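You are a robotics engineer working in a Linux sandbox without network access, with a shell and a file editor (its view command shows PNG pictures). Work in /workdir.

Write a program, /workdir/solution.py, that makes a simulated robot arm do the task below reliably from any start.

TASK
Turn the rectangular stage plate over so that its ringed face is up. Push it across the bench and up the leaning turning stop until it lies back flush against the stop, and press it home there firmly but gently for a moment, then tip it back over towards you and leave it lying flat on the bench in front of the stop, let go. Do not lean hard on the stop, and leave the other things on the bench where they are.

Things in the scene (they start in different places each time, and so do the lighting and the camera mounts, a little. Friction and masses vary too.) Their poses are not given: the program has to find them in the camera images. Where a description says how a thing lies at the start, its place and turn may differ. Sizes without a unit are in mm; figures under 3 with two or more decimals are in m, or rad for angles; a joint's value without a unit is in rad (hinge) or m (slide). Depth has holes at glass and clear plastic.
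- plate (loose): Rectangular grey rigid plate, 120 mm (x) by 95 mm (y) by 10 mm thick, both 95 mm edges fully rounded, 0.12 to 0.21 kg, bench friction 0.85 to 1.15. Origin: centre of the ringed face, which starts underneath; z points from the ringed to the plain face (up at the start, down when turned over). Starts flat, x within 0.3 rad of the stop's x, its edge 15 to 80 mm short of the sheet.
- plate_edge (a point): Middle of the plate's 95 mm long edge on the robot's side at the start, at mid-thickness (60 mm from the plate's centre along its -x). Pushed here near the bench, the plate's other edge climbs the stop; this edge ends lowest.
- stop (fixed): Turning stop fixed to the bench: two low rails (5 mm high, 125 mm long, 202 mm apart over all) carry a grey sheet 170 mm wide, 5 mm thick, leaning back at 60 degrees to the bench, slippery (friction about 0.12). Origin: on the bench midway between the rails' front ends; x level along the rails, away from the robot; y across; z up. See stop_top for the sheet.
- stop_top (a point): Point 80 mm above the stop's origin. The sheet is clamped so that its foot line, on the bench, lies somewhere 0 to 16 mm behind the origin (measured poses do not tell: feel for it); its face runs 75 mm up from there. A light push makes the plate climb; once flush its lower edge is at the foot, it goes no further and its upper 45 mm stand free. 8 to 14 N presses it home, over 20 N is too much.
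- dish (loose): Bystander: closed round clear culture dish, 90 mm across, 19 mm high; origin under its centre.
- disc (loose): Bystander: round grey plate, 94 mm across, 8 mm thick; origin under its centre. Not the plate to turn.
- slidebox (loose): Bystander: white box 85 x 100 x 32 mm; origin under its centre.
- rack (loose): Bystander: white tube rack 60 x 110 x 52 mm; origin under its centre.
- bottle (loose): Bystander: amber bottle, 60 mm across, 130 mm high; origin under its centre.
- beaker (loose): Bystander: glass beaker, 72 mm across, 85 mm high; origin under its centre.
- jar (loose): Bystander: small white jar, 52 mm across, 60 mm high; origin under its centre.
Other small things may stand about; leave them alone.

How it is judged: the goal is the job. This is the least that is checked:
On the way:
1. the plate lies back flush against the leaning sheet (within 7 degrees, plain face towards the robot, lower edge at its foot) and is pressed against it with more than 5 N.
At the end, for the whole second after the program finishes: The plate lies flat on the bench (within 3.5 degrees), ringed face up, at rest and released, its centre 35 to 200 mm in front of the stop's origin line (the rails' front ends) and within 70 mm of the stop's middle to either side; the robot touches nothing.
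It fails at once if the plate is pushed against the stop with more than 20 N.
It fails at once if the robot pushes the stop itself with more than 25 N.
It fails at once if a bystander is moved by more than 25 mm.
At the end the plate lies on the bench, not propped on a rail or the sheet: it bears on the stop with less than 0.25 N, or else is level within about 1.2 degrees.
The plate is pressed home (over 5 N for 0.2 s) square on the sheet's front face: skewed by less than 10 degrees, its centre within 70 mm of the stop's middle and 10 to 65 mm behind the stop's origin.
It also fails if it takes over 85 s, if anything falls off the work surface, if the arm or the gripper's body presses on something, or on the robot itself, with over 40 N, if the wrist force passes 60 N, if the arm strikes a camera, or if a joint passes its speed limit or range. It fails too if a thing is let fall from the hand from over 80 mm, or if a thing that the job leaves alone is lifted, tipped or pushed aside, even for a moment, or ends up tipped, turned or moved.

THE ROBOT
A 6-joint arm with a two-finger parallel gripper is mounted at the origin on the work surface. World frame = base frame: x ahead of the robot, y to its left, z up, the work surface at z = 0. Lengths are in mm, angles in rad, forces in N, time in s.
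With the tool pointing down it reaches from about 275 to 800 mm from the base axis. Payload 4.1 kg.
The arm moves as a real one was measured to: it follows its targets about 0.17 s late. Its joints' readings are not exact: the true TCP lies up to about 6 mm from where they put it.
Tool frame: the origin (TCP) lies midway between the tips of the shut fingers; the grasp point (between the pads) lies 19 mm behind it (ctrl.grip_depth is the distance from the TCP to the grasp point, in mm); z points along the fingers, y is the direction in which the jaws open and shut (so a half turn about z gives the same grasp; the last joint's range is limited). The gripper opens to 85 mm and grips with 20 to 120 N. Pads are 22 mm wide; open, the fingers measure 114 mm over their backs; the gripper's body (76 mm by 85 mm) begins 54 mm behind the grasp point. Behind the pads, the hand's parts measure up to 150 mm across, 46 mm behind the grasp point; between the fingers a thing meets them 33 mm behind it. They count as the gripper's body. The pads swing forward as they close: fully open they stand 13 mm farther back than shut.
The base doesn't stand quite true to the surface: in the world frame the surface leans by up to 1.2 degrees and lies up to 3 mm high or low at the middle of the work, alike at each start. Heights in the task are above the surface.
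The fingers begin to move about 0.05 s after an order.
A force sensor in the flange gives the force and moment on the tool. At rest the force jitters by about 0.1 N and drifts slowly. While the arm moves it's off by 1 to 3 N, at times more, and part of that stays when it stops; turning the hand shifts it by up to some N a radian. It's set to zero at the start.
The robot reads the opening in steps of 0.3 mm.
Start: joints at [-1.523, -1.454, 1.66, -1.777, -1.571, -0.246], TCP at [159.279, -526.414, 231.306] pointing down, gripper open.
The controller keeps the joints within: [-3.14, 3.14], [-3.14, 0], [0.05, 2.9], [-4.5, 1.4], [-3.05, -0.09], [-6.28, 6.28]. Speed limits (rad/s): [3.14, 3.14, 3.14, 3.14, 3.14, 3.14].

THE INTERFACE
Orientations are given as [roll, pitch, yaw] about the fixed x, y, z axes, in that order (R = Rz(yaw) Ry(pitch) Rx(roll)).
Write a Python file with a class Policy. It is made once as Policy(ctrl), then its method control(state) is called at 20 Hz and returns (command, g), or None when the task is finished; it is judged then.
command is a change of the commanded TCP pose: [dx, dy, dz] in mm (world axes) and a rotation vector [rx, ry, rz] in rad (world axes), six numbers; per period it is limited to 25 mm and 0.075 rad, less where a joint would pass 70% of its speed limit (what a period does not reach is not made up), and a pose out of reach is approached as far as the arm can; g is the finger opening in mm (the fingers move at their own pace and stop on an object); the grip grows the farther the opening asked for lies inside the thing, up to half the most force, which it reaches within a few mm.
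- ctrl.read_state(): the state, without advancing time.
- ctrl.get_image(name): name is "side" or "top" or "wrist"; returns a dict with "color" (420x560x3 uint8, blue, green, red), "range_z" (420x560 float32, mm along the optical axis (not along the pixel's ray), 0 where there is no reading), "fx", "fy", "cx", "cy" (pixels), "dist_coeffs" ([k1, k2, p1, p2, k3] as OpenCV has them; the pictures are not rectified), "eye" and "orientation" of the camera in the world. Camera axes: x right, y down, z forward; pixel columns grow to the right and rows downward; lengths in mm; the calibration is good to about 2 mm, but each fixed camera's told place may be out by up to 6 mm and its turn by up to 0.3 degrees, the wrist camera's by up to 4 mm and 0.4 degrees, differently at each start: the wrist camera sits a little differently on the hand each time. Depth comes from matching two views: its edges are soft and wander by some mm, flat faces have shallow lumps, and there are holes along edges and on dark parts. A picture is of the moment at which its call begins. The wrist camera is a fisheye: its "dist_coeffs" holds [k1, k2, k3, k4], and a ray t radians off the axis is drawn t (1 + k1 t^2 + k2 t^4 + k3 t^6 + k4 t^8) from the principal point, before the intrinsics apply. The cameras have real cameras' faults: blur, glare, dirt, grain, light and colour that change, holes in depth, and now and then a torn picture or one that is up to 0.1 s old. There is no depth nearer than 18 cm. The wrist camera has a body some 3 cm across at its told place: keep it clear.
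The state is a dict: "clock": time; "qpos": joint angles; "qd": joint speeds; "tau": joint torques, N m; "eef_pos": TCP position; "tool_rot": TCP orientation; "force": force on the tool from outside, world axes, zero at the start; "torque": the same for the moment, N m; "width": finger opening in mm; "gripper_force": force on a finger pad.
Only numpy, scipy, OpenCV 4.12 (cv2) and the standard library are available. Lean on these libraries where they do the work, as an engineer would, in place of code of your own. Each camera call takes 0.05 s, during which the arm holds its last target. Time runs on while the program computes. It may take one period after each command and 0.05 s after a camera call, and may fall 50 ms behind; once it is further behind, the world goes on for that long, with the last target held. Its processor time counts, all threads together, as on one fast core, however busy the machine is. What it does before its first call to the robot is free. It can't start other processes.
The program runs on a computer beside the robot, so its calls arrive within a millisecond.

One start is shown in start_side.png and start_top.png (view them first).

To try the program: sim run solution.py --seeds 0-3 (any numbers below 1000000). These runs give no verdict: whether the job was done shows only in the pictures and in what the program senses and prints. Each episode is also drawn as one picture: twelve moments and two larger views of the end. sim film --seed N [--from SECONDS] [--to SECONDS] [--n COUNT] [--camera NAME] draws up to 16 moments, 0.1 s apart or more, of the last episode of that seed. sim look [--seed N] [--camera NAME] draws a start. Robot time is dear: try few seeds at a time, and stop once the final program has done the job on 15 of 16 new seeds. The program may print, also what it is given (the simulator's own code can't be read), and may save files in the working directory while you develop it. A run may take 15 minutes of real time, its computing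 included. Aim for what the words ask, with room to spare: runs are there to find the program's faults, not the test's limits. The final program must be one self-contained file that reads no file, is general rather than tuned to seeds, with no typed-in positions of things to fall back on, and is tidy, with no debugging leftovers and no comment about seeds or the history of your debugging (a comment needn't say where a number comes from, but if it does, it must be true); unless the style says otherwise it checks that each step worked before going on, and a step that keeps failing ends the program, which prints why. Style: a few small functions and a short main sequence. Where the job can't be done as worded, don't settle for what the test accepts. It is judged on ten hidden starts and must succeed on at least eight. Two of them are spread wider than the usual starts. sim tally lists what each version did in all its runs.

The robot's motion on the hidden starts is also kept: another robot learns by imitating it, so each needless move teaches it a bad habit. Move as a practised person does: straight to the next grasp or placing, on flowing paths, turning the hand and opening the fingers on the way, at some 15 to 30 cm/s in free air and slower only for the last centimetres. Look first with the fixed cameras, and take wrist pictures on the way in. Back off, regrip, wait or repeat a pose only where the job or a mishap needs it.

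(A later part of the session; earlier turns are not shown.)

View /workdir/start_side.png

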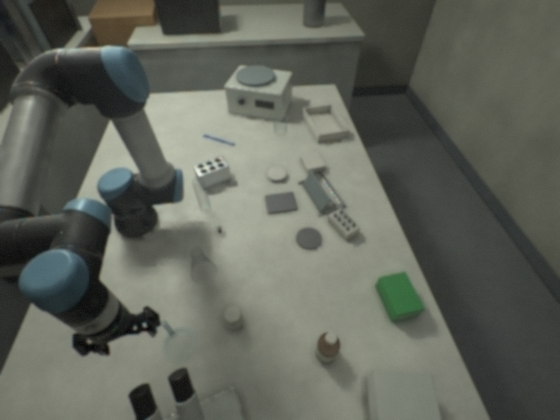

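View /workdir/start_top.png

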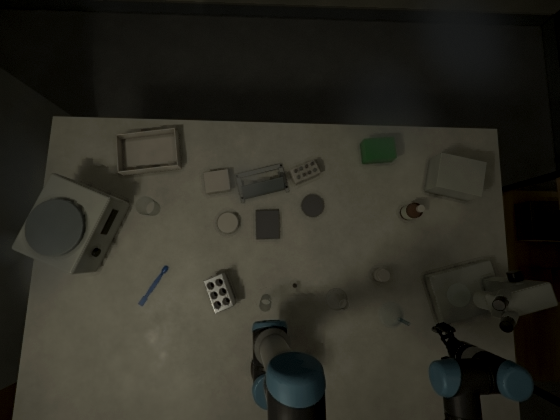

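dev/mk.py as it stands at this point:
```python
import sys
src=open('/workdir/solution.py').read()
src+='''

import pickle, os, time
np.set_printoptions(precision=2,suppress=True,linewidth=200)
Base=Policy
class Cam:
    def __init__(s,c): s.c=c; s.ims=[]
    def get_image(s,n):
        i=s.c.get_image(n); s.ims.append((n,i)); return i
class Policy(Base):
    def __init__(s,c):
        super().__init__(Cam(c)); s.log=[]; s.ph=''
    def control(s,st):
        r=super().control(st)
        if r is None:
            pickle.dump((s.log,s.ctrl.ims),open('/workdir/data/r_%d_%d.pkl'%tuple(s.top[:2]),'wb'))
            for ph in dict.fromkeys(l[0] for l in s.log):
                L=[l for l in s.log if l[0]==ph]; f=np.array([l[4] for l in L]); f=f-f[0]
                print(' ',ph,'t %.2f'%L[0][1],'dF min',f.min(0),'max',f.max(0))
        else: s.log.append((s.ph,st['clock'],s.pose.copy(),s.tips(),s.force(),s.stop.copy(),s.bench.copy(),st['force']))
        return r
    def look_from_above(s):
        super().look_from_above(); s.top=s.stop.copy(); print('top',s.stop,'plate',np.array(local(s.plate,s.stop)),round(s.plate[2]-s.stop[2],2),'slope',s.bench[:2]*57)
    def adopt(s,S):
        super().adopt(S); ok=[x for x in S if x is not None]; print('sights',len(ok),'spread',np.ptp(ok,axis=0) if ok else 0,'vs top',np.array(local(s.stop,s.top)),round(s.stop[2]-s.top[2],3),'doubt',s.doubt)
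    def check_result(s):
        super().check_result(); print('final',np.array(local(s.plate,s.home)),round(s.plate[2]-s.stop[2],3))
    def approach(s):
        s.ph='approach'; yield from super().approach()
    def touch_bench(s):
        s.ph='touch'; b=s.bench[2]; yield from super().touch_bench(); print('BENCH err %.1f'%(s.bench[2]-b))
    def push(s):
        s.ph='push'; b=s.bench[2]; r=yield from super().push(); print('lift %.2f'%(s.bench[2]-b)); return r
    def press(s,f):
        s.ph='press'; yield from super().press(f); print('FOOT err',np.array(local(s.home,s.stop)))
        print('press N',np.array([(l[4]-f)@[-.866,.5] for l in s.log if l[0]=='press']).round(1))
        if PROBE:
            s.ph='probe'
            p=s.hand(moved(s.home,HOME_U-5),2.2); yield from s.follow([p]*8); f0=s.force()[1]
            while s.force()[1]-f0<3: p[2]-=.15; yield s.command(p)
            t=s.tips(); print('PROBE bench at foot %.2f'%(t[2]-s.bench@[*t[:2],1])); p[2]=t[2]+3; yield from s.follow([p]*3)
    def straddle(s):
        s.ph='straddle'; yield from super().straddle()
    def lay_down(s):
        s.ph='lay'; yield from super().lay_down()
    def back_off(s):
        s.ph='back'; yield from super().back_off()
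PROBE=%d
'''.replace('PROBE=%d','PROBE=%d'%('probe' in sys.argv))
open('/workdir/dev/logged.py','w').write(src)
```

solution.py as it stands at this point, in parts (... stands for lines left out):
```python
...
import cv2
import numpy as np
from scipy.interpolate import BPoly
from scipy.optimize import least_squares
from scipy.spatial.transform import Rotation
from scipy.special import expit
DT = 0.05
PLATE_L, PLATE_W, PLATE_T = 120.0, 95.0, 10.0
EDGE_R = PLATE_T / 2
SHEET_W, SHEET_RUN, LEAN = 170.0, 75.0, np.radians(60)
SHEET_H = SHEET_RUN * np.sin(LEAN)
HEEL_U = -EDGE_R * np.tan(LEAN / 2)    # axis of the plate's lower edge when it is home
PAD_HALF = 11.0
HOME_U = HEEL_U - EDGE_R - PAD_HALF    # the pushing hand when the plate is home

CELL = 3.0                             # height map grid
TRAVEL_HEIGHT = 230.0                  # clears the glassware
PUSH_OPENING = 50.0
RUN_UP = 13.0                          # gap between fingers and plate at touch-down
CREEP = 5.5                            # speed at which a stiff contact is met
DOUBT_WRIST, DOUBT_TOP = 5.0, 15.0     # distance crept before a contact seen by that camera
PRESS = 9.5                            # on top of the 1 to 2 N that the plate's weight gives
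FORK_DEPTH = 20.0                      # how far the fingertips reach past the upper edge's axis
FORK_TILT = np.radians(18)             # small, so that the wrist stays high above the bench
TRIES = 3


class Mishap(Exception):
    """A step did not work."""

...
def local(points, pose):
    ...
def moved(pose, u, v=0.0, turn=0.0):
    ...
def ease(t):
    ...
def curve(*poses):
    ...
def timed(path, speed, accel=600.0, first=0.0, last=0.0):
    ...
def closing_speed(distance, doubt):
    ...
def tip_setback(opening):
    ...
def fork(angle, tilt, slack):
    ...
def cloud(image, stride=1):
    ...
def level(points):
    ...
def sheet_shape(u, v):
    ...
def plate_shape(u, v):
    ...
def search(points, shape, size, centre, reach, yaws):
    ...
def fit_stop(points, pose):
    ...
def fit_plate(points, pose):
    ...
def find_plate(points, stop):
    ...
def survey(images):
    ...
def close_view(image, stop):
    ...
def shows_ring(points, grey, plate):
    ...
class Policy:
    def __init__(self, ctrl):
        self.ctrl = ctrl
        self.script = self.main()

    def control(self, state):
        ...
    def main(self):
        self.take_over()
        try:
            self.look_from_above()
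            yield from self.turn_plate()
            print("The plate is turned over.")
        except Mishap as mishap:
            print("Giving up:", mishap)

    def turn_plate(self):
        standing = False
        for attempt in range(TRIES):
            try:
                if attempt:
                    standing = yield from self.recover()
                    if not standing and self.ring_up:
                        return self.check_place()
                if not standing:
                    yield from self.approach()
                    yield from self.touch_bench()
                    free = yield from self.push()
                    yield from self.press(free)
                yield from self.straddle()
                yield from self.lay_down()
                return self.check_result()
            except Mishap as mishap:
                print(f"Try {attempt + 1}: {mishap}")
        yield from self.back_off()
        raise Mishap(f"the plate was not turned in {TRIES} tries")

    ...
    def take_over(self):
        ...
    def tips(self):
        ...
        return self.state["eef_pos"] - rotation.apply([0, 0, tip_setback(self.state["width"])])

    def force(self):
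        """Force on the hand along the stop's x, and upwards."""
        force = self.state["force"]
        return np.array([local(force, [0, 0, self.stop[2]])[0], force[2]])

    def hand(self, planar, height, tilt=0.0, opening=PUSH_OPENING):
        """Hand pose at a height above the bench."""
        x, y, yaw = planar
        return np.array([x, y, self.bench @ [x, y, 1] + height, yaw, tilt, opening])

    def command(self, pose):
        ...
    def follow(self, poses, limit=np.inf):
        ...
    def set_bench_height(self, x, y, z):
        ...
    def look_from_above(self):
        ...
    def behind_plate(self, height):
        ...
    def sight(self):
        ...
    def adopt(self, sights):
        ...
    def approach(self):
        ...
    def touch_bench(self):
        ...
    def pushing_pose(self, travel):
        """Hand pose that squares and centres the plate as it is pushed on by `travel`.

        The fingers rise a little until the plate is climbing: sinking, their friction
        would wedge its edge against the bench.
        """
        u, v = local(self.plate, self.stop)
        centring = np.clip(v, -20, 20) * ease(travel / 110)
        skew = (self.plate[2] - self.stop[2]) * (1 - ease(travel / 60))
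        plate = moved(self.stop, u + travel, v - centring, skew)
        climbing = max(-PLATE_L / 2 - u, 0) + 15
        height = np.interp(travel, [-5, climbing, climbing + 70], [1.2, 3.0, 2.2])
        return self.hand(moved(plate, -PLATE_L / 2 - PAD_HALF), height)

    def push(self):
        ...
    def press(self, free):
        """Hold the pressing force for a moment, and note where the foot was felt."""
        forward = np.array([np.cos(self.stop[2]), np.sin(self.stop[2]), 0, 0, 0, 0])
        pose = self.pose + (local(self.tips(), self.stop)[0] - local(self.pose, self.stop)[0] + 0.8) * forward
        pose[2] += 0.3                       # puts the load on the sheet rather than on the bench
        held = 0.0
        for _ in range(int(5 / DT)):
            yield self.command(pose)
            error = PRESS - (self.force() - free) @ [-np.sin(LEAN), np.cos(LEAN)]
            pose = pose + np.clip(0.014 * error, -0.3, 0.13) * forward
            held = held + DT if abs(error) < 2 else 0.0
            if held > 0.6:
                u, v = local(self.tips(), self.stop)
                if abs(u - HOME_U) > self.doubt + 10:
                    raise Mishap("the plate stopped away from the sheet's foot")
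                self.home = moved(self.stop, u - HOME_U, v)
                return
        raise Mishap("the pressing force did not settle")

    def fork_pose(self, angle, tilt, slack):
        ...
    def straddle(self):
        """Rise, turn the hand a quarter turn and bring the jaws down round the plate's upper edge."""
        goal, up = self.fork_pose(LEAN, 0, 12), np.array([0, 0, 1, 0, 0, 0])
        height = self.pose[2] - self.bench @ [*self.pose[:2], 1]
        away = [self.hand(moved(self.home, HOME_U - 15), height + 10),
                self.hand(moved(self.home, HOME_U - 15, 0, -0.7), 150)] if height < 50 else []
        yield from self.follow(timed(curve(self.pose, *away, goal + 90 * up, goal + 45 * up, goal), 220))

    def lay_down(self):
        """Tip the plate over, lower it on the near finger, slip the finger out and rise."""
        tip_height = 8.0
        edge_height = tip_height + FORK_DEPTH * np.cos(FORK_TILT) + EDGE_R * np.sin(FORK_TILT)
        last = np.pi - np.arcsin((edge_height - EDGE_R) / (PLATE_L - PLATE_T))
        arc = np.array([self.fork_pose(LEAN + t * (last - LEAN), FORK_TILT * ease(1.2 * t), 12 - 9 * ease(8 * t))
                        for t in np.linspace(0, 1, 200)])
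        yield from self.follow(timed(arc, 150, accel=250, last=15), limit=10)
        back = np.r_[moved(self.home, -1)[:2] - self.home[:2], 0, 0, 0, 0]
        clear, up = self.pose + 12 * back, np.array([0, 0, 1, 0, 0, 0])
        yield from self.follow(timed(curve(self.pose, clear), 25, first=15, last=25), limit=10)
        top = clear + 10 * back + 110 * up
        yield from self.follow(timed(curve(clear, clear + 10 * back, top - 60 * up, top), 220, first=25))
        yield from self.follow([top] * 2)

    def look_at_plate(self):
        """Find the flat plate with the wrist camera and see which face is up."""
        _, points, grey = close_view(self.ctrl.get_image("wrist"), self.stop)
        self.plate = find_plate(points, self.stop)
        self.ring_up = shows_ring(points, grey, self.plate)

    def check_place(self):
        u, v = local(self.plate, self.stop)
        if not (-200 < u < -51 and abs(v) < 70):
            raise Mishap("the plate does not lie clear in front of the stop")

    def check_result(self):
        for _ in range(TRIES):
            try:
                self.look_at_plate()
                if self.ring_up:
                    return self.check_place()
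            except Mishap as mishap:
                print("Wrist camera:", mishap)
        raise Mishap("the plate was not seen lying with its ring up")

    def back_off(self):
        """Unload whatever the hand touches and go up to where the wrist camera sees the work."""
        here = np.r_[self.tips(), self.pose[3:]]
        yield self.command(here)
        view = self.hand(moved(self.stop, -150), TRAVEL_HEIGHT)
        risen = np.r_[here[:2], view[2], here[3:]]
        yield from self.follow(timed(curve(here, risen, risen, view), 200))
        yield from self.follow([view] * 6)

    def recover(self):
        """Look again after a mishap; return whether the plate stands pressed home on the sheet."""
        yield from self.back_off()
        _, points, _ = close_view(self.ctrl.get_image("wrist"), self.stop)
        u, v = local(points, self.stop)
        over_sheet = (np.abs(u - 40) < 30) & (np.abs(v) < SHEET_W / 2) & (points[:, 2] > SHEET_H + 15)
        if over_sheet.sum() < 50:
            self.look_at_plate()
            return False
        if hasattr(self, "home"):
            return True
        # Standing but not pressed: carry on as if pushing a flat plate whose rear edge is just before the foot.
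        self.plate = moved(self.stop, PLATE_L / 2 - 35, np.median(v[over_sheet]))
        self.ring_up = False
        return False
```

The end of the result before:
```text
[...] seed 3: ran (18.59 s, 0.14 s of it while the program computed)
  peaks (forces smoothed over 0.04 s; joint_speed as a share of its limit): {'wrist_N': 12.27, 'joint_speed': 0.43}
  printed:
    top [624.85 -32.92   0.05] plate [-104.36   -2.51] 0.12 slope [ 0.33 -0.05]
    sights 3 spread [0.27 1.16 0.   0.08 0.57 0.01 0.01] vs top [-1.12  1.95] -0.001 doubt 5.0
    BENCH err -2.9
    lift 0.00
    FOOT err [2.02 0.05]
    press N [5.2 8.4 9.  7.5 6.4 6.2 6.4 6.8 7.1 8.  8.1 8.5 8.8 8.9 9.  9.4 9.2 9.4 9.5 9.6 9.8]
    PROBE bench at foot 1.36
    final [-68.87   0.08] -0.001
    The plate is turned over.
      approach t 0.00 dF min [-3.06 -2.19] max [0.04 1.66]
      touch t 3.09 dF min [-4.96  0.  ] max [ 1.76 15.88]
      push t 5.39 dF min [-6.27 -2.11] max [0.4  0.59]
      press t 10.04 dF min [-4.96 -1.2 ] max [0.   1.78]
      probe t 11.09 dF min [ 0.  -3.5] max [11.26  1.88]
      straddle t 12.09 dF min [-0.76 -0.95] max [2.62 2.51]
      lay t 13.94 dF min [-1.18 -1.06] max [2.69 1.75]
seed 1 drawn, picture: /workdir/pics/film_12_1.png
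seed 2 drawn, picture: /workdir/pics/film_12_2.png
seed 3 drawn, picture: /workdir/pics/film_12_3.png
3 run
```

```bash
cd /workdir; cat > dev/fin.py <<'E'
import sys,pickle; sys.path.insert(0,'/workdir')
from solution import *
np.set_printoptions(precision=2,suppress=True,linewidth=200)
out=[]
for f in sys.argv[1:]:
    log,ims=pickle.load(open(f,'rb')); st=log[-1][5]; im=ims[-1][1]
    b,pts,g=close_view(im,st)
    try: s2=fit_stop(pts,st)
    except Mishap as e: print(e); s2=st
    p=find_plate(pts,st)
    u,v=local(pts,p); m=(abs(u)<50)&(abs(v)<40); c=np.linalg.lstsq(np.c_[u[m],v[m],u[m]*0+1],pts[m,2],rcond=None)[0]
    r=np.hypot(u,v);face=(r>15)&(r<42);sec=np.floor(np.arctan2(v,u)/(np.pi/6))
    rat=[np.percentile(g[face&(sec==k)],3)/np.median(g[face&(sec==k)]) for k in np.unique(sec[face])]
    print(f,'sheet now vs before',np.array(local(s2,st)),'plate vs sheet',np.array(local(p,s2)),'tilt',c*[57,57,1],'ring',np.percentile(rat,[0,70,100]))
    out.append(cv2.resize(im['color'][90:290,120:360],None,fx=2,fy=2,interpolation=cv2.INTER_CUBIC))
while len(out)%4: out.append(out[0]*0)
cv2.imwrite('dev/o0.png',np.vstack([np.hstack(out[i:i+4]) for i in range(0,len(out),4)]))
E
python3 dev/fin.py data/r_*; sim film --seed 1 --from 15.3 --to 17.6 --n 16 --camera wrist
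```

View /workdir/dev/o0.png

View /workdir/pics/part_1_0.png

```text
what was taken for the stop has the wrong width
data/r_624_-32.pkl sheet now vs before [0. 0.] plate vs sheet [-66.85   0.13] tilt [-0.09 -0.08 10.07] ring [0.45 0.53 0.68]
what was taken for the stop has the wrong width
data/r_631_17.pkl sheet now vs before [0. 0.] plate vs sheet [-64.73   4.09] tilt [-0.08  0.05 10.12] ring [0.64 0.68 0.74]
data/r_660_51.pkl sheet now vs before [  3.92 -10.76] plate vs sheet [-63.01   9.74] tilt [ 0.09 -0.06 10.05] ring [0.36 0.44 0.72]
picture: /workdir/pics/part_1_1.png
```

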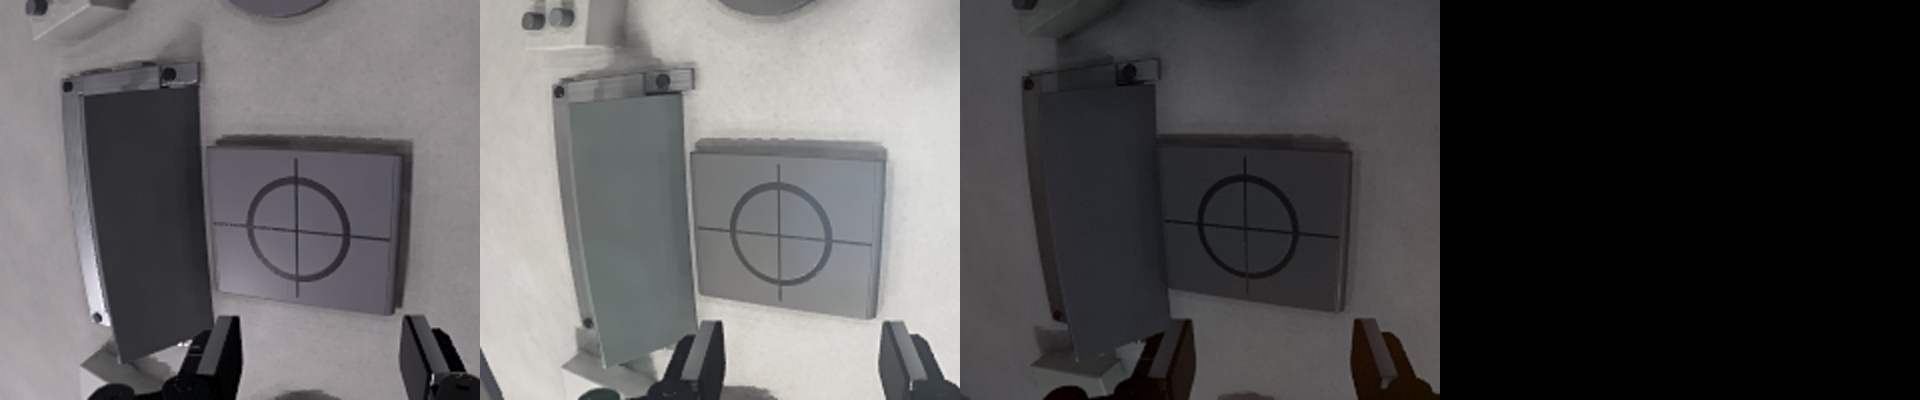

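```text
The path /workdir/pics/part_1_0.png does not exist. Please provide a valid path.
```

View /workdir/pics/part_1_1.png

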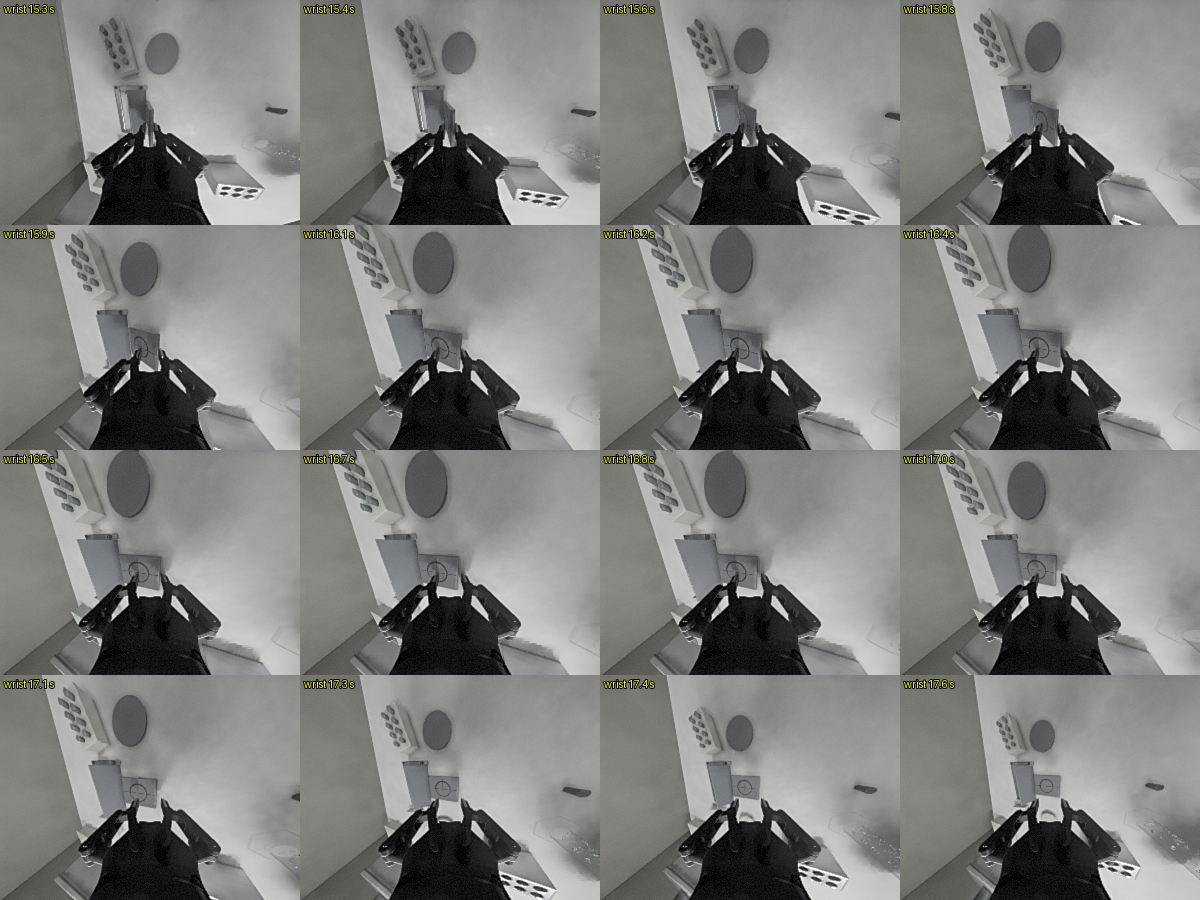

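```bash
cd /workdir; python3 - <<'E'
s=open('solution.py').read()
def rep(a,b):
    global s
    assert s.count(a)==1,a
    s=s.replace(a,b)
rep("np.radians(18)  ","np.radians(22)  ")
rep("[1.2, 3.0, 2.2]","[1.2, 3.2, 2.9]")
rep("""        self.ctrl = ctrl
""","""        self.ctrl = ctrl
        self.home = None                     # the felt foot of the sheet, once the plate was pressed there
""")
a=s.index("        standing = False\n"); b=s.index("            except Mishap as mishap:\n                print(f\"Try")
s=s[:a]+'''        for attempt in range(TRIES):
            try:
                progress = (yield from self.recover()) if attempt else "unturned"
                if progress == "unturned":
                    yield from self.approach()
                    yield from self.touch_bench()
                    free = yield from self.push()
                    yield from self.press(free)
                if progress != "turned":
                    yield from self.straddle()
                    yield from self.lay_down()
                return self.check_result()
'''+s[b:]
rep("""        goal, up = self.fork_pose(LEAN, 0, 12), np.array([0, 0, 1, 0, 0, 0])
        height = self.pose[2] - self.bench @ [*self.pose[:2], 1]
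        away = [self.hand(moved(self.home, HOME_U - 15), height + 10),
                self.hand(moved(self.home, HOME_U - 15, 0, -0.7), 150)] if height < 50 else []
        yield from self.follow(timed(curve(self.pose, *away, goal + 90 * up, goal + 45 * up, goal), 220))
""","""        goal = self.fork_pose(LEAN, 0, 12)
        away = [self.hand(moved(self.home, HOME_U - 15), 13), self.hand(moved(self.home, HOME_U - 15, 0, -0.7), 150)]
        via = away if self.pose[2] < goal[2] else []
        yield from self.follow(timed(curve(self.pose, *via, goal + 90 * UP, goal + 45 * UP, goal), 220), limit=18)
""")
rep("""        back = np.r_[moved(self.home, -1)[:2] - self.home[:2], 0, 0, 0, 0]
        clear, up = self.pose + 12 * back, np.array([0, 0, 1, 0, 0, 0])
""","""        back = -self.forward()
        clear = self.pose + 13 * back
""")
rep("110 * up","110 * UP");rep("60 * up","60 * UP")
rep("""        forward = np.array([np.cos(self.stop[2]), np.sin(self.stop[2]), 0, 0, 0, 0])
        pose = self.pose + (local(self.tips(), self.stop)[0] - local(self.pose, self.stop)[0] + 0.8) * forward
""","""        lead = local(self.pose, self.stop)[0] - local(self.tips(), self.stop)[0]
        pose = self.pose + (0.9 - lead) * self.forward()     # the arm yields about 1 mm to 10 N
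""")
rep("0.13) * forward","0.13) * self.forward()")
rep("TRIES = 3\n","TRIES = 3\nUP = np.array([0, 0, 1, 0, 0, 0])\n")
rep('''    def hand(self, planar''','''    def forward(self):
        """A unit change of the hand pose along the stop's x."""
        return np.array([np.cos(self.stop[2]), np.sin(self.stop[2]), 0, 0, 0, 0])

    def hand(self, planar''')
s=s[:s.index("    def look_at_plate")]+'''    def check_result(self):
        """Confirm with the wrist camera that the plate lies flat, ring up, in front of the stop."""
        for _ in range(TRIES):
            try:
                _, points, grey = close_view(self.ctrl.get_image("wrist"), self.stop)
                plate = find_plate(points, self.stop)
            except Mishap as mishap:
                print("Wrist camera:", mishap)
                continue
            u, v = local(plate, self.stop)
            if shows_ring(points, grey, plate) and -200 < u < -51 and abs(v) < 70:
                return
        raise Mishap("the plate was not seen lying in front of the stop with its ring up")

    def back_off(self):
        """Unload whatever the hand touches and go up to where the wrist camera sees the work."""
        here = np.r_[self.tips(), self.pose[3:]]
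        eased = here - 10 * self.forward() + 2 * UP
        view = self.hand(moved(self.stop, -150), TRAVEL_HEIGHT)
        risen = np.r_[eased[:2], view[2], eased[3:]]
        yield from self.follow(timed(curve(here, eased, eased, risen, risen, view), 200, first=30))
        yield from self.follow([view] * 6)

    def recover(self):
        """Look again after a mishap; return whether the plate is "unturned", "standing" or "turned"."""
        yield from self.back_off()
        _, points, grey = close_view(self.ctrl.get_image("wrist"), self.stop)
        u, v = local(points, self.stop)
        z = points[:, 2]
        on_plate = (u > -135) & (u < z / np.tan(LEAN) - 7) & (np.abs(v) < SHEET_W / 2 - 10) & (z > 6)
        if np.sum(on_plate & (z > 20)) < 100:
            self.plate, self.home = find_plate(points, self.stop), None
            return "turned" if shows_ring(points, grey, self.plate) else "unturned"
        rear = np.percentile(u[on_plate], 1)
        if self.home is not None and rear > -25:
            return "standing"
        # Part way up the sheet: push on as for a flat plate with the same rear edge.
        self.plate = moved(self.stop, rear + PLATE_L / 2, np.median(v[on_plate]))
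        return "unturned"
'''
open('solution.py','w').write(s)
m=open('dev/mk.py').read()
m=m.replace("super().check_result(); print('final',np.array(local(s.plate,s.home)),round(s.plate[2]-s.stop[2],3))","super().check_result(); p=find_plate(close_view(s.ctrl.ims[-1][1],s.stop)[1],s.stop); print('final',np.array(local(p,s.stop if s.home is None else s.home)),round(p[2]-s.stop[2],3))")
m=m.replace("open('/workdir/dev/logged.py'","""if 'fault' in sys.argv: src+='''
Logged=Policy
class Policy(Logged):
    n=0
    def push(s):
        g=super().push()
        try:
            while True:
                yield next(g)
                if s.n==0 and local(s.pose,s.stop)[0]>-65: s.n=1; raise Mishap('injected mid climb')
        except StopIteration as e: return e.value
    def lay_down(s):
        if s.n==1: s.n=2; raise Mishap('injected before tipping')
        yield from super().lay_down()
    def recover(s):
        r=yield from super().recover(); print('recover:',r,np.array(local(s.plate,s.stop))); return r
'''
open('/workdir/dev/logged.py'""")
open('dev/mk.py','w').write(m)
E
python3 dev/mk.py fault; sim run dev/logged.py --seeds 4
cat > dev/plain.py <<'E'
import sys,pickle; sys.path.insert(0,'/workdir')
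from solution import *
for f in sys.argv[1:]:
    log,ims=pickle.load(open(f,'rb')); st=log[-1][5]
    for n,im in ims[2:5]:
        b,pts,g=close_view(im,st); print(shows_ring(pts,g,find_plate(pts,st)),end=' ')
E
python3 dev/plain.py data/r_*
```

```text
seed 4: ran (26.59 s, 0.14 s of it while the program computed)
  peaks (forces smoothed over 0.04 s; joint_speed as a share of its limit): {'wrist_N': 10.98, 'joint_speed': 0.42}
  printed:
    top [692.17 -69.49  -0.28] plate [-113.37    9.49] 0.24 slope [0.36 0.24]
    sights 3 spread [0.43 0.32 0.   0.55 0.29 0.01 0.24] vs top [ 2.26 -4.52] 0.032 doubt 5.0
    BENCH err 3.2
    Try 1: injected mid climb
    recover: unturned [1.14 0.13]
    sights 0 spread 0 vs top [ 2.26 -4.52] 0.032 doubt 5.0
    BENCH err 1.0
    lift 0.00
    FOOT err [1.7  0.14]
    press N [3.7 7.2 8.  7.3 7.  7.  7.3 7.4 7.9 7.9 8.3 8.6 8.7 8.9 8.9 9.  9.3 9.5 9.5 9.4]
    Try 2: injected before tipping
    recover: standing [1.14 0.13]
    final [-67.16   0.84] 0.007
    The plate is turned over.
      approach t 0.00 dF min [-0.56 -2.16] max [6.51 4.02]
      touch t 3.24 dF min [-5.95  0.  ] max [ 1.52 15.14]
      push t 4.44 dF min [-5.57 -1.99] max [0.04 0.58]
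      back t 6.99 dF min [-4.92 -0.95] max [2.4 2.3]
      press t 14.44 dF min [-5.78  0.  ] max [0.   1.98]
      straddle t 15.44 dF min [ 0.   -4.41] max [10.75  0.  ]
      lay t 21.84 dF min [-1.3  -2.81] max [3.38 1.42]
seed 4 drawn, picture: /workdir/pics/film_13_4.png
1 run
False False False False False False False False False False False False
```

```bash
cd /workdir; python3 - <<'E'
import pickle,numpy as np
log,_=pickle.load(open('data/r_624_-32.pkl','rb'))
t=np.array([l[1] for l in log]);p=np.array([l[3] for l in log]);v=np.linalg.norm(np.diff(p,axis=0),axis=1)/np.diff(t)
for ph in dict.fromkeys(l[0] for l in log): print(ph,[int(x) for x,l in zip(v,log) if l[0]==ph][::(1 if ph=='approach' else 2)])
s=open('solution.py').read()
def rep(a,b):
    global s
    assert s.count(a)==1,a
    s=s.replace(a,b)
rep("= 5.0, 15.0 ","= 6.0, 15.0 ")
rep("""            print("The plate is turned over.")\n""","")
rep("""abs(v) < 70:
                return
""","""abs(v) < 70:
                print(f"Done: ring up, centre {-u:.0f} mm before the sheet's foot and {v:.0f} mm off its middle.")
                return
""")
rep("""                self.home = moved(self.stop, u - HOME_U, v)
""","""                self.home = moved(self.stop, u - HOME_U, v)
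                print(f"Pressed home with {PRESS - error:.1f} N, {u - HOME_U:+.1f} mm from where the foot was seen.")
""")
open('solution.py','w').write(s)
E
sim run solution.py --seeds 100-105
```

```text
approach [0, 14, 39, 57, 79, 104, 130, 159, 187, 214, 238, 254, 265, 271, 275, 276, 277, 278, 278, 278, 278, 278, 278, 278, 278, 278, 278, 278, 278, 278, 278, 278, 278, 278, 278, 278, 256, 234, 272, 255, 281, 245, 287, 312, 313, 309, 310, 311, 306, 292, 269, 241, 209, 177]
touch [146, 94, 60, 38, 24, 16, 10, 6, 5, 5, 5, 5, 5, 5, 5, 5, 5, 5, 5, 5, 5, 4, 6]
push [9, 10, 24, 37, 42, 43, 44, 44, 44, 44, 45, 45, 45, 45, 45, 45, 42, 48, 55, 65, 76, 81, 84, 84, 85, 84, 84, 77, 59, 40, 26, 17, 11, 7, 6, 5, 5, 5, 5, 5, 5, 5, 5, 5, 5, 5, 2]
press [2, 0, 0, 0, 0, 0, 0, 0, 0, 0, 0]
probe [0, 23, 15, 5, 1, 1, 2, 2, 1, 6]
straddle [15, 18, 48, 88, 125, 145, 146, 142, 135, 128, 120, 112, 104, 95, 89, 103, 141, 146, 107]
lay [84, 32, 21, 42, 67, 92, 114, 129, 134, 134, 135, 136, 138, 141, 140, 123, 102, 80, 58, 37, 20, 21, 23, 22, 26, 45, 90, 144, 187, 201, 180, 135, 83]
seed 100: ran (18.09 s, 0.14 s of it while the program computed)
  peaks (forces smoothed over 0.04 s; joint_speed as a share of its limit): {'wrist_N': 10.34, 'joint_speed': 0.41}
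  printed:
    Pressed home with 9.4 N, +3.5 mm from where the foot was seen.
    Done: ring up, centre 65 mm before the sheet's foot and 4 mm off its middle.
seed 101: ran (18.22 s, 0.12 s of it while the program computed)
  peaks (forces smoothed over 0.04 s; joint_speed as a share of its limit): {'wrist_N': 11.5, 'joint_speed': 0.42}
  printed:
    Pressed home with 10.0 N, +3.9 mm from where the foot was seen.
    Done: ring up, centre 66 mm before the sheet's foot and 4 mm off its middle.
seed 102: ran (16.65 s, 0.15 s of it while the program computed)
  peaks (forces smoothed over 0.04 s; joint_speed as a share of its limit): {'wrist_N': 10.37, 'joint_speed': 0.42}
  printed:
    Pressed home with 9.5 N, -0.2 mm from where the foot was seen.
    Done: ring up, centre 64 mm before the sheet's foot and -0 mm off its middle.
seed 103: ran (18.26 s, 0.16 s of it while the program computed)
  peaks (forces smoothed over 0.04 s; joint_speed as a share of its limit): {'wrist_N': 11.15, 'joint_speed': 0.44}
  printed:
    Pressed home with 9.6 N, +4.4 mm from where the foot was seen.
    Done: ring up, centre 66 mm before the sheet's foot and 4 mm off its middle.
seed 104: ran (18.15 s, 0.1 s of it while the program computed)
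  peaks (forces smoothed over 0.04 s; joint_speed as a share of its limit): {'wrist_N': 17.93, 'joint_speed': 0.42}
  printed:
    Pressed home with 9.8 N, +3.4 mm from where the foot was seen.
    Done: ring up, centre 62 mm before the sheet's foot and 3 mm off its middle.
seed 105: ran (18.17 s, 0.12 s of it while the program computed)
  peaks (forces smoothed over 0.04 s; joint_speed as a share of its limit): {'wrist_N': 13.56, 'joint_speed': 0.42}
  printed:
    Pressed home with 9.4 N, +1.2 mm from where the foot was seen.
    Done: ring up, centre 68 mm before the sheet's foot and 3 mm off its middle.
seed 100 drawn, picture: /workdir/pics/film_19_100.png
seed 101 drawn, picture: /workdir/pics/film_19_101.png
seed 102 drawn, picture: /workdir/pics/film_19_102.png
seed 103 drawn, picture: /workdir/pics/film_19_103.png
seed 104 drawn, picture: /workdir/pics/film_19_104.png
seed 105 drawn, picture: /workdir/pics/film_19_105.png
6 run
```

```bash
cd /workdir; sim run solution.py --seeds 106-115 | tee dev/last.txt; python3 - <<'E'
import cv2,glob,numpy as np
ims=[cv2.resize(cv2.imread(sorted(glob.glob(f'/workdir/pics/film_*_{s}.png'))[-1])[675:],None,fx=.55,fy=.55,interpolation=cv2.INTER_AREA) for s in range(100,116)]
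ims+=[ims[0]*0]*2
cv2.imwrite('/workdir/dev/o0.png',np.vstack([np.hstack(ims[i:i+3]) for i in range(0,18,3)]))
E
```

View /workdir/dev/o0.png

```text
seed 106: ran (18.29 s, 0.14 s of it while the program computed)
  peaks (forces smoothed over 0.04 s; joint_speed as a share of its limit): {'wrist_N': 16.54, 'joint_speed': 0.43}
  printed:
    Pressed home with 9.6 N, +1.6 mm from where the foot was seen.
    Done: ring up, centre 68 mm before the sheet's foot and -0 mm off its middle.
seed 107: ran (17.4 s, 0.15 s of it while the program computed)
  peaks (forces smoothed over 0.04 s; joint_speed as a share of its limit): {'wrist_N': 13.05, 'joint_speed': 0.43}
  printed:
    Pressed home with 9.3 N, +2.3 mm from where the foot was seen.
    Done: ring up, centre 66 mm before the sheet's foot and 0 mm off its middle.
seed 108: ran (17.94 s, 0.14 s of it while the program computed)
  peaks (forces smoothed over 0.04 s; joint_speed as a share of its limit): {'wrist_N': 11.22, 'joint_speed': 0.43}
  printed:
    Pressed home with 9.8 N, +4.1 mm from where the foot was seen.
    Done: ring up, centre 63 mm before the sheet's foot and 3 mm off its middle.
seed 109: ran (18.12 s, 0.17 s of it while the program computed)
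  peaks (forces smoothed over 0.04 s; joint_speed as a share of its limit): {'wrist_N': 13.19, 'joint_speed': 0.41}
  printed:
    Pressed home with 9.5 N, -0.1 mm from where the foot was seen.
    Done: ring up, centre 72 mm before the sheet's foot and 4 mm off its middle.
seed 110: ran (18.43 s, 0.13 s of it while the program computed)
  peaks (forces smoothed over 0.04 s; joint_speed as a share of its limit): {'wrist_N': 10.88, 'joint_speed': 0.42}
  printed:
    Pressed home with 9.7 N, +4.0 mm from where the foot was seen.
    Done: ring up, centre 66 mm before the sheet's foot and 2 mm off its middle.
seed 111: ran (17.79 s, 0.14 s of it while the program computed)
  peaks (forces smoothed over 0.04 s; joint_speed as a share of its limit): {'wrist_N': 11.21, 'joint_speed': 0.43}
  printed:
    Pressed home with 9.7 N, +2.6 mm from where the foot was seen.
    Done: ring up, centre 66 mm before the sheet's foot and 2 mm off its middle.
seed 112: ran (18.77 s, 0.12 s of it while the program computed)
  peaks (forces smoothed over 0.04 s; joint_speed as a share of its limit): {'wrist_N': 13.79, 'joint_speed': 0.41}
  printed:
    Pressed home with 9.9 N, +2.5 mm from where the foot was seen.
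    Done: ring up, centre 67 mm before the sheet's foot and 3 mm off its middle.
seed 113: ran (15.9 s, 0.15 s of it while the program computed)
  peaks (forces smoothed over 0.04 s; joint_speed as a share of its limit): {'wrist_N': 13.38, 'joint_speed': 0.44}
  printed:
    Pressed home with 9.5 N, -0.7 mm from where the foot was seen.
    Done: ring up, centre 72 mm before the sheet's foot and -1 mm off its middle.
seed 114: ran (17.04 s, 0.09 s of it while the program computed)
  peaks (forces smoothed over 0.04 s; joint_speed as a share of its limit): {'wrist_N': 11.12, 'joint_speed': 0.44}
  printed:
    Pressed home with 9.5 N, +3.4 mm from where the foot was seen.
    Done: ring up, centre 65 mm before the sheet's foot and 1 mm off its middle.
seed 115: ran (16.34 s, 0.14 s of it while the program computed)
  peaks (forces smoothed over 0.04 s; joint_speed as a share of its limit): {'wrist_N': 16.48, 'joint_speed': 0.44}
  printed:
    Pressed home with 9.5 N, -0.4 mm from where the foot was seen.
    Done: ring up, centre 68 mm before the sheet's foot and -1 mm off its middle.
seed 106 drawn, picture: /workdir/pics/film_29_106.png
seed 107 drawn, picture: /workdir/pics/film_29_107.png
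seed 108 drawn, picture: /workdir/pics/film_29_108.png
seed 109 drawn, picture: /workdir/pics/film_29_109.png
seed 110 drawn, picture: /workdir/pics/film_29_110.png
seed 111 drawn, picture: /workdir/pics/film_29_111.png
seed 112 drawn, picture: /workdir/pics/film_29_112.png
seed 113 drawn, picture: /workdir/pics/film_29_113.png
seed 114 drawn, picture: /workdir/pics/film_29_114.png
seed 115 drawn, picture: /workdir/pics/film_29_115.png
10 run
```

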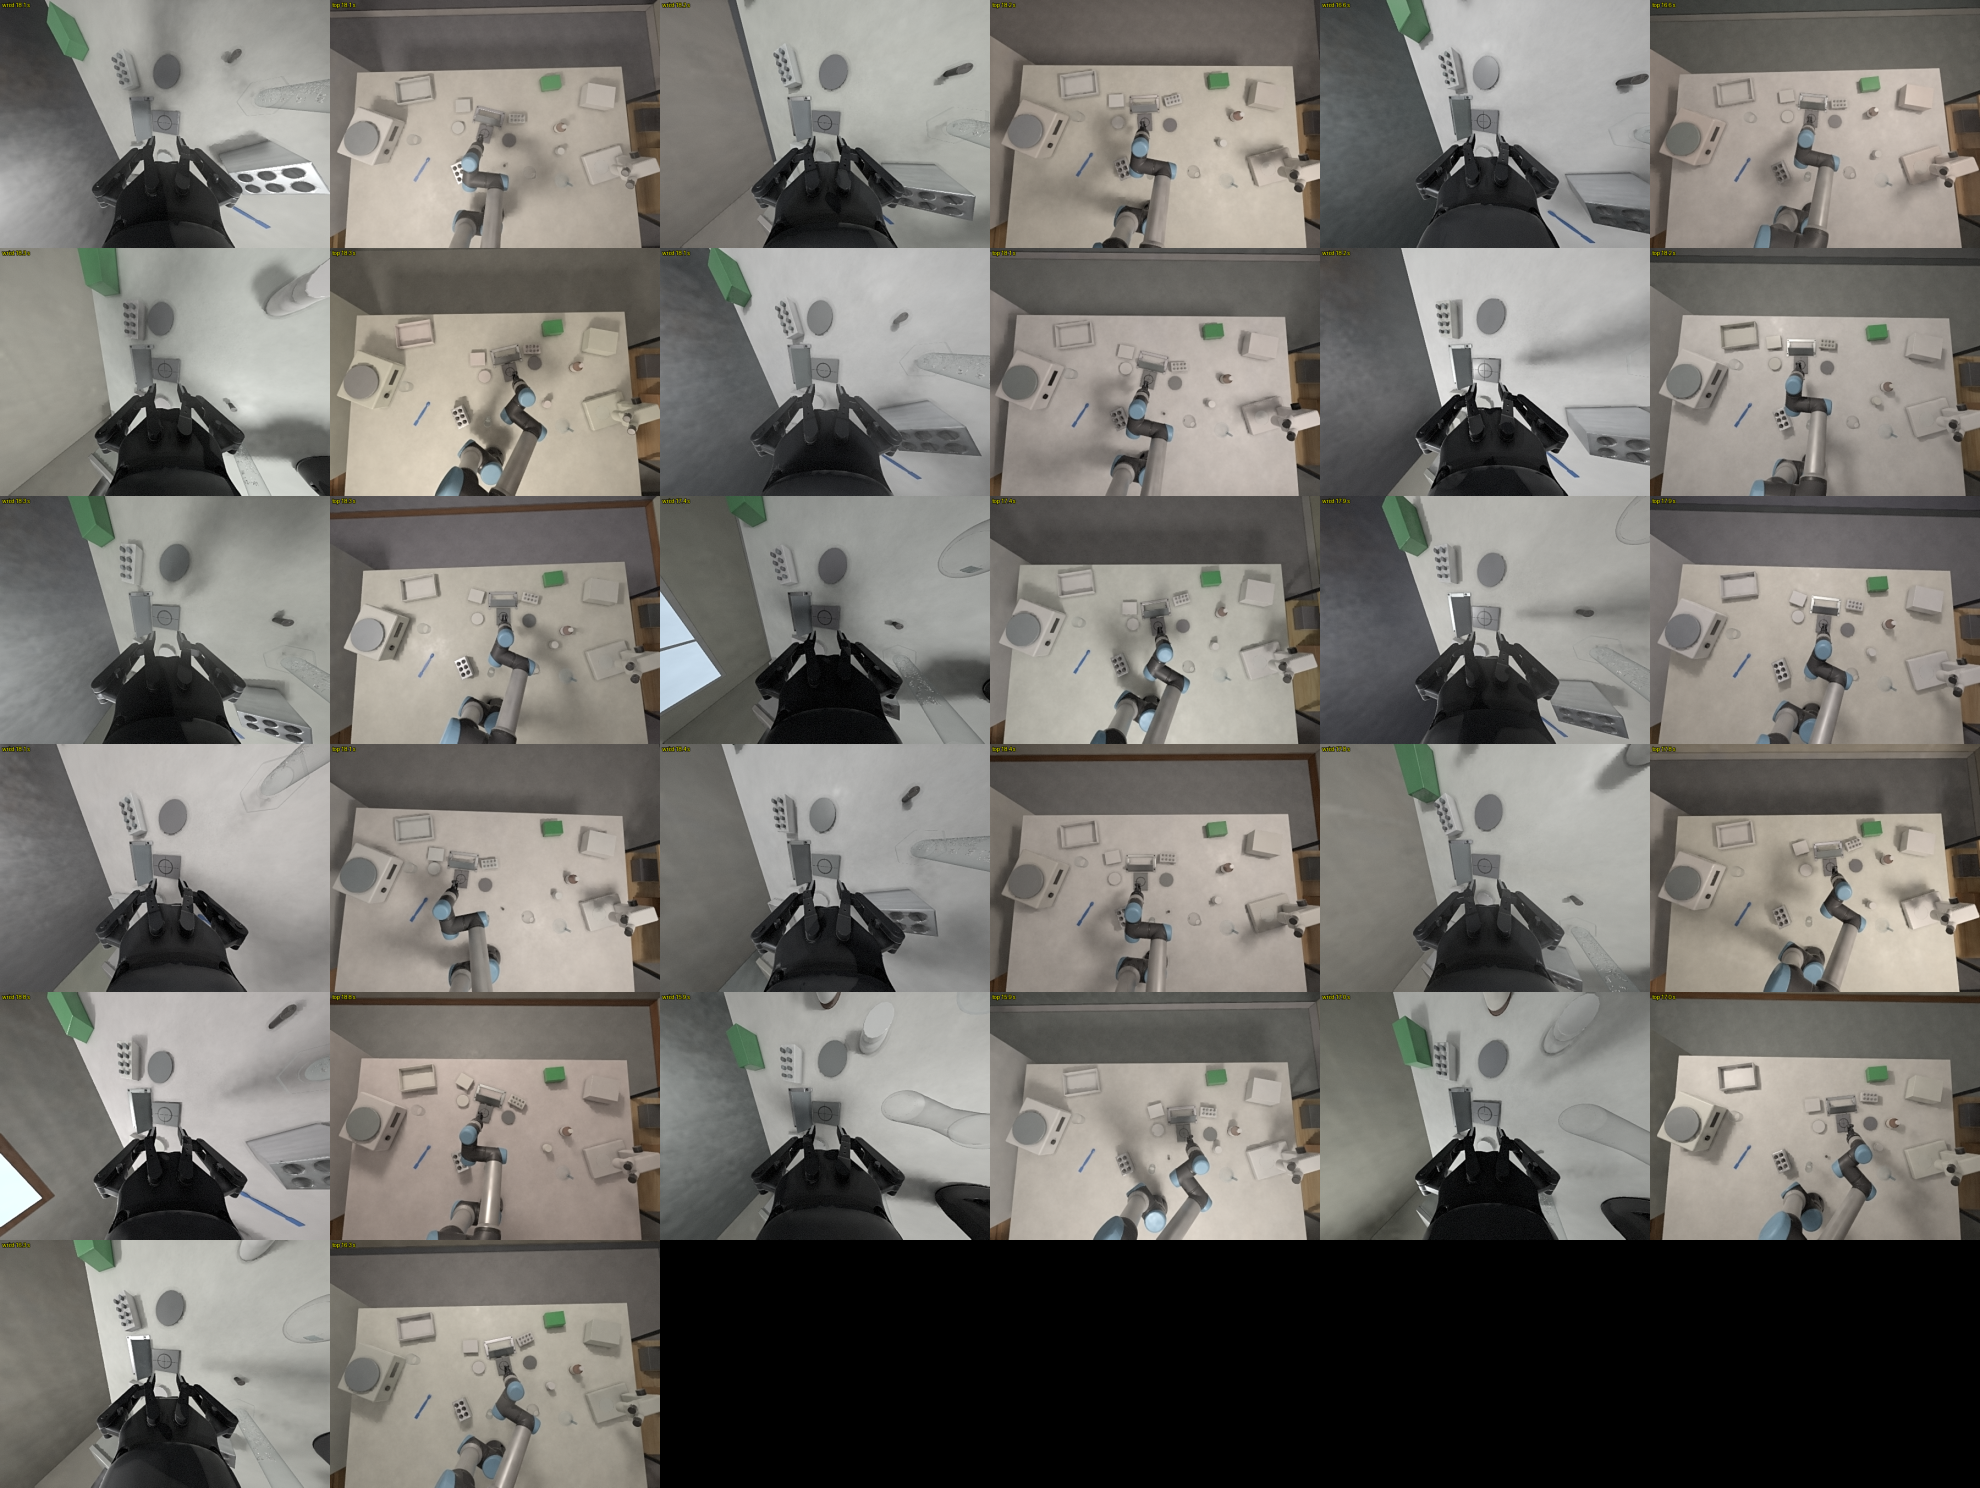

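```bash
cd /workdir; sim tally; wc -l solution.py; grep -n "#" solution.py | grep -v -- "----"; python3 -m pyflakes solution.py 2>&1 | head
```

View /workdir/pics/film_29_109.png

```text
version 1, dev/grab.py: 6 runs, on seeds 0-5; peak wrist force 0 N, highest fall 0 mm, largest shift of a thing to be left alone 0 mm
version 2, dev/t1.py: 1 runs, on seeds 0; peak wrist force 61 N, highest fall 0 mm, largest shift of a thing to be left alone 0 mm
version 3, dev/t1.py: 1 runs, on seeds 0; peak wrist force 17 N, highest fall 0 mm, largest shift of a thing to be left alone 6 mm
version 4, dev/t1.py: 1 runs, on seeds 0; peak wrist force 17 N, highest fall 0 mm, largest shift of a thing to be left alone 0 mm
version 5, dev/logged.py: 3 runs, on seeds 1-3; peak wrist force 12 N, highest fall 0 mm, largest shift of a thing to be left alone 0 mm
version 6, dev/logged.py: 1 runs, on seeds 4; peak wrist force 11 N, highest fall 0 mm, largest shift of a thing to be left alone 0 mm
version 7, solution.py as it stands: 16 runs, on seeds 100-115; peak wrist force 18 N, highest fall 0 mm, largest shift of a thing to be left alone 0 mm
495 solution.py
22:HEEL_U = -EDGE_R * np.tan(LEAN / 2)    # axis of the plate's lower edge when it is home
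24:HOME_U = HEEL_U - EDGE_R - PAD_HALF    # the pushing hand when the plate is home
26:CELL = 3.0                             # height map grid
27:TRAVEL_HEIGHT = 230.0                  # clears the glassware
29:RUN_UP = 13.0                          # gap between fingers and plate at touch-down
30:CREEP = 5.5                            # speed at which a stiff contact is met
31:DOUBT_WRIST, DOUBT_TOP = 6.0, 15.0     # distance crept before a contact seen by that camera
32:PRESS = 9.5                            # on top of the 1 to 2 N that the plate's weight gives
33:FORK_DEPTH = 20.0                      # how far the fingertips reach past the upper edge's axis
34:FORK_TILT = np.radians(22)             # small, so that the wrist stays high above the bench
227:        self.home = None                     # the felt foot of the sheet, once the plate was pressed there
354:            sights.append(self.sight())      # takes the place of the pose path[k]
406:            if up > 4:                       # brushing the bench or wedging the plate
413:        pose = self.pose + (0.9 - lead) * self.forward()     # the arm yields about 1 mm to 10 N
414:        pose[2] += 0.3                       # puts the load on the sheet rather than on the bench
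493:        # Part way up the sheet: push on as for a flat plate with the same rear edge.
```

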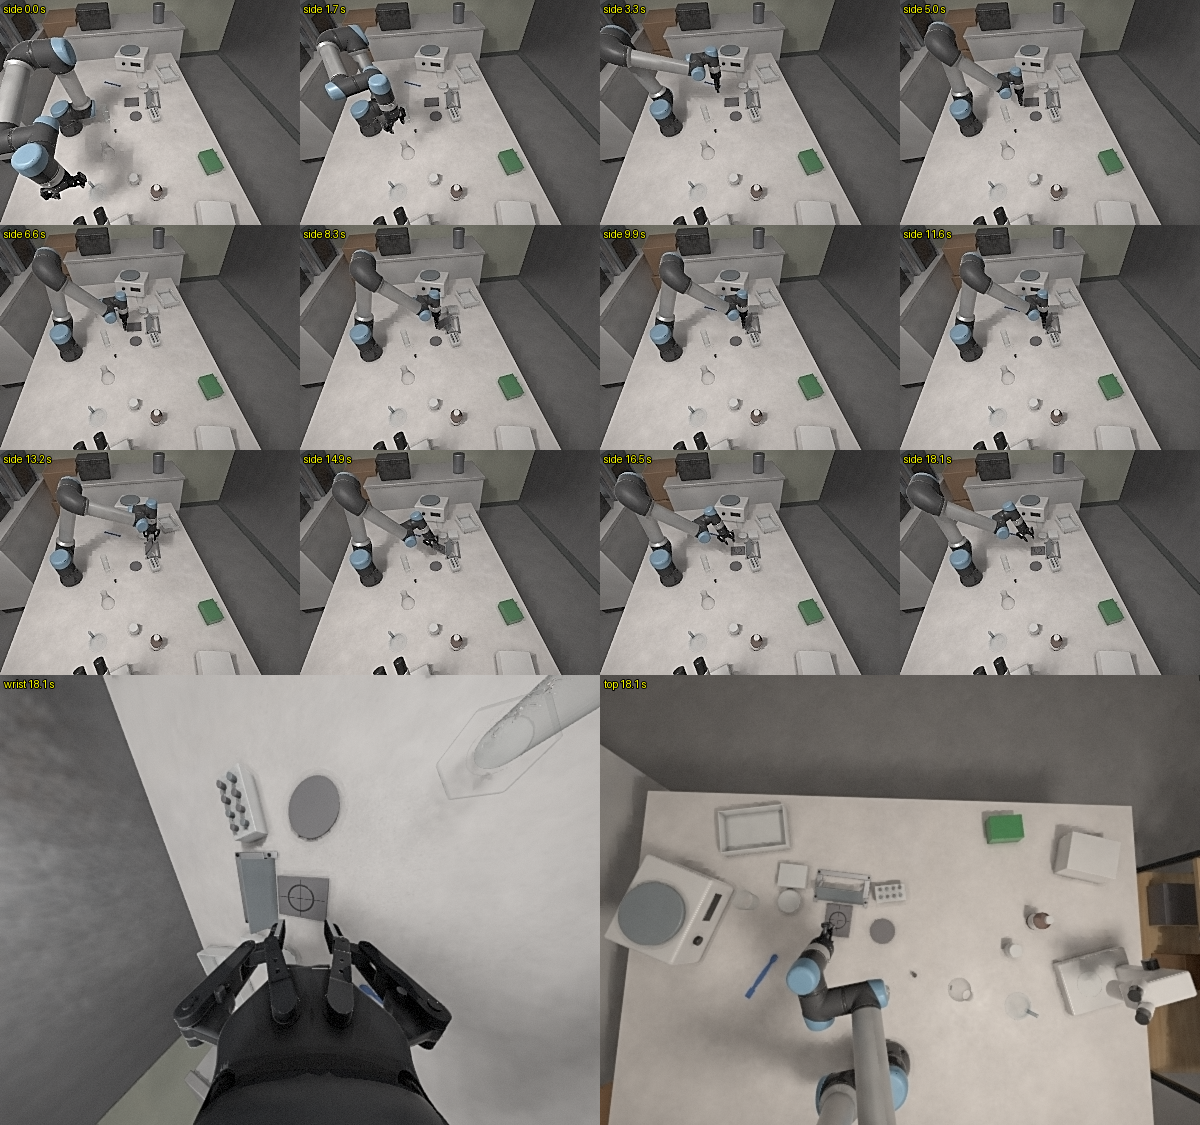

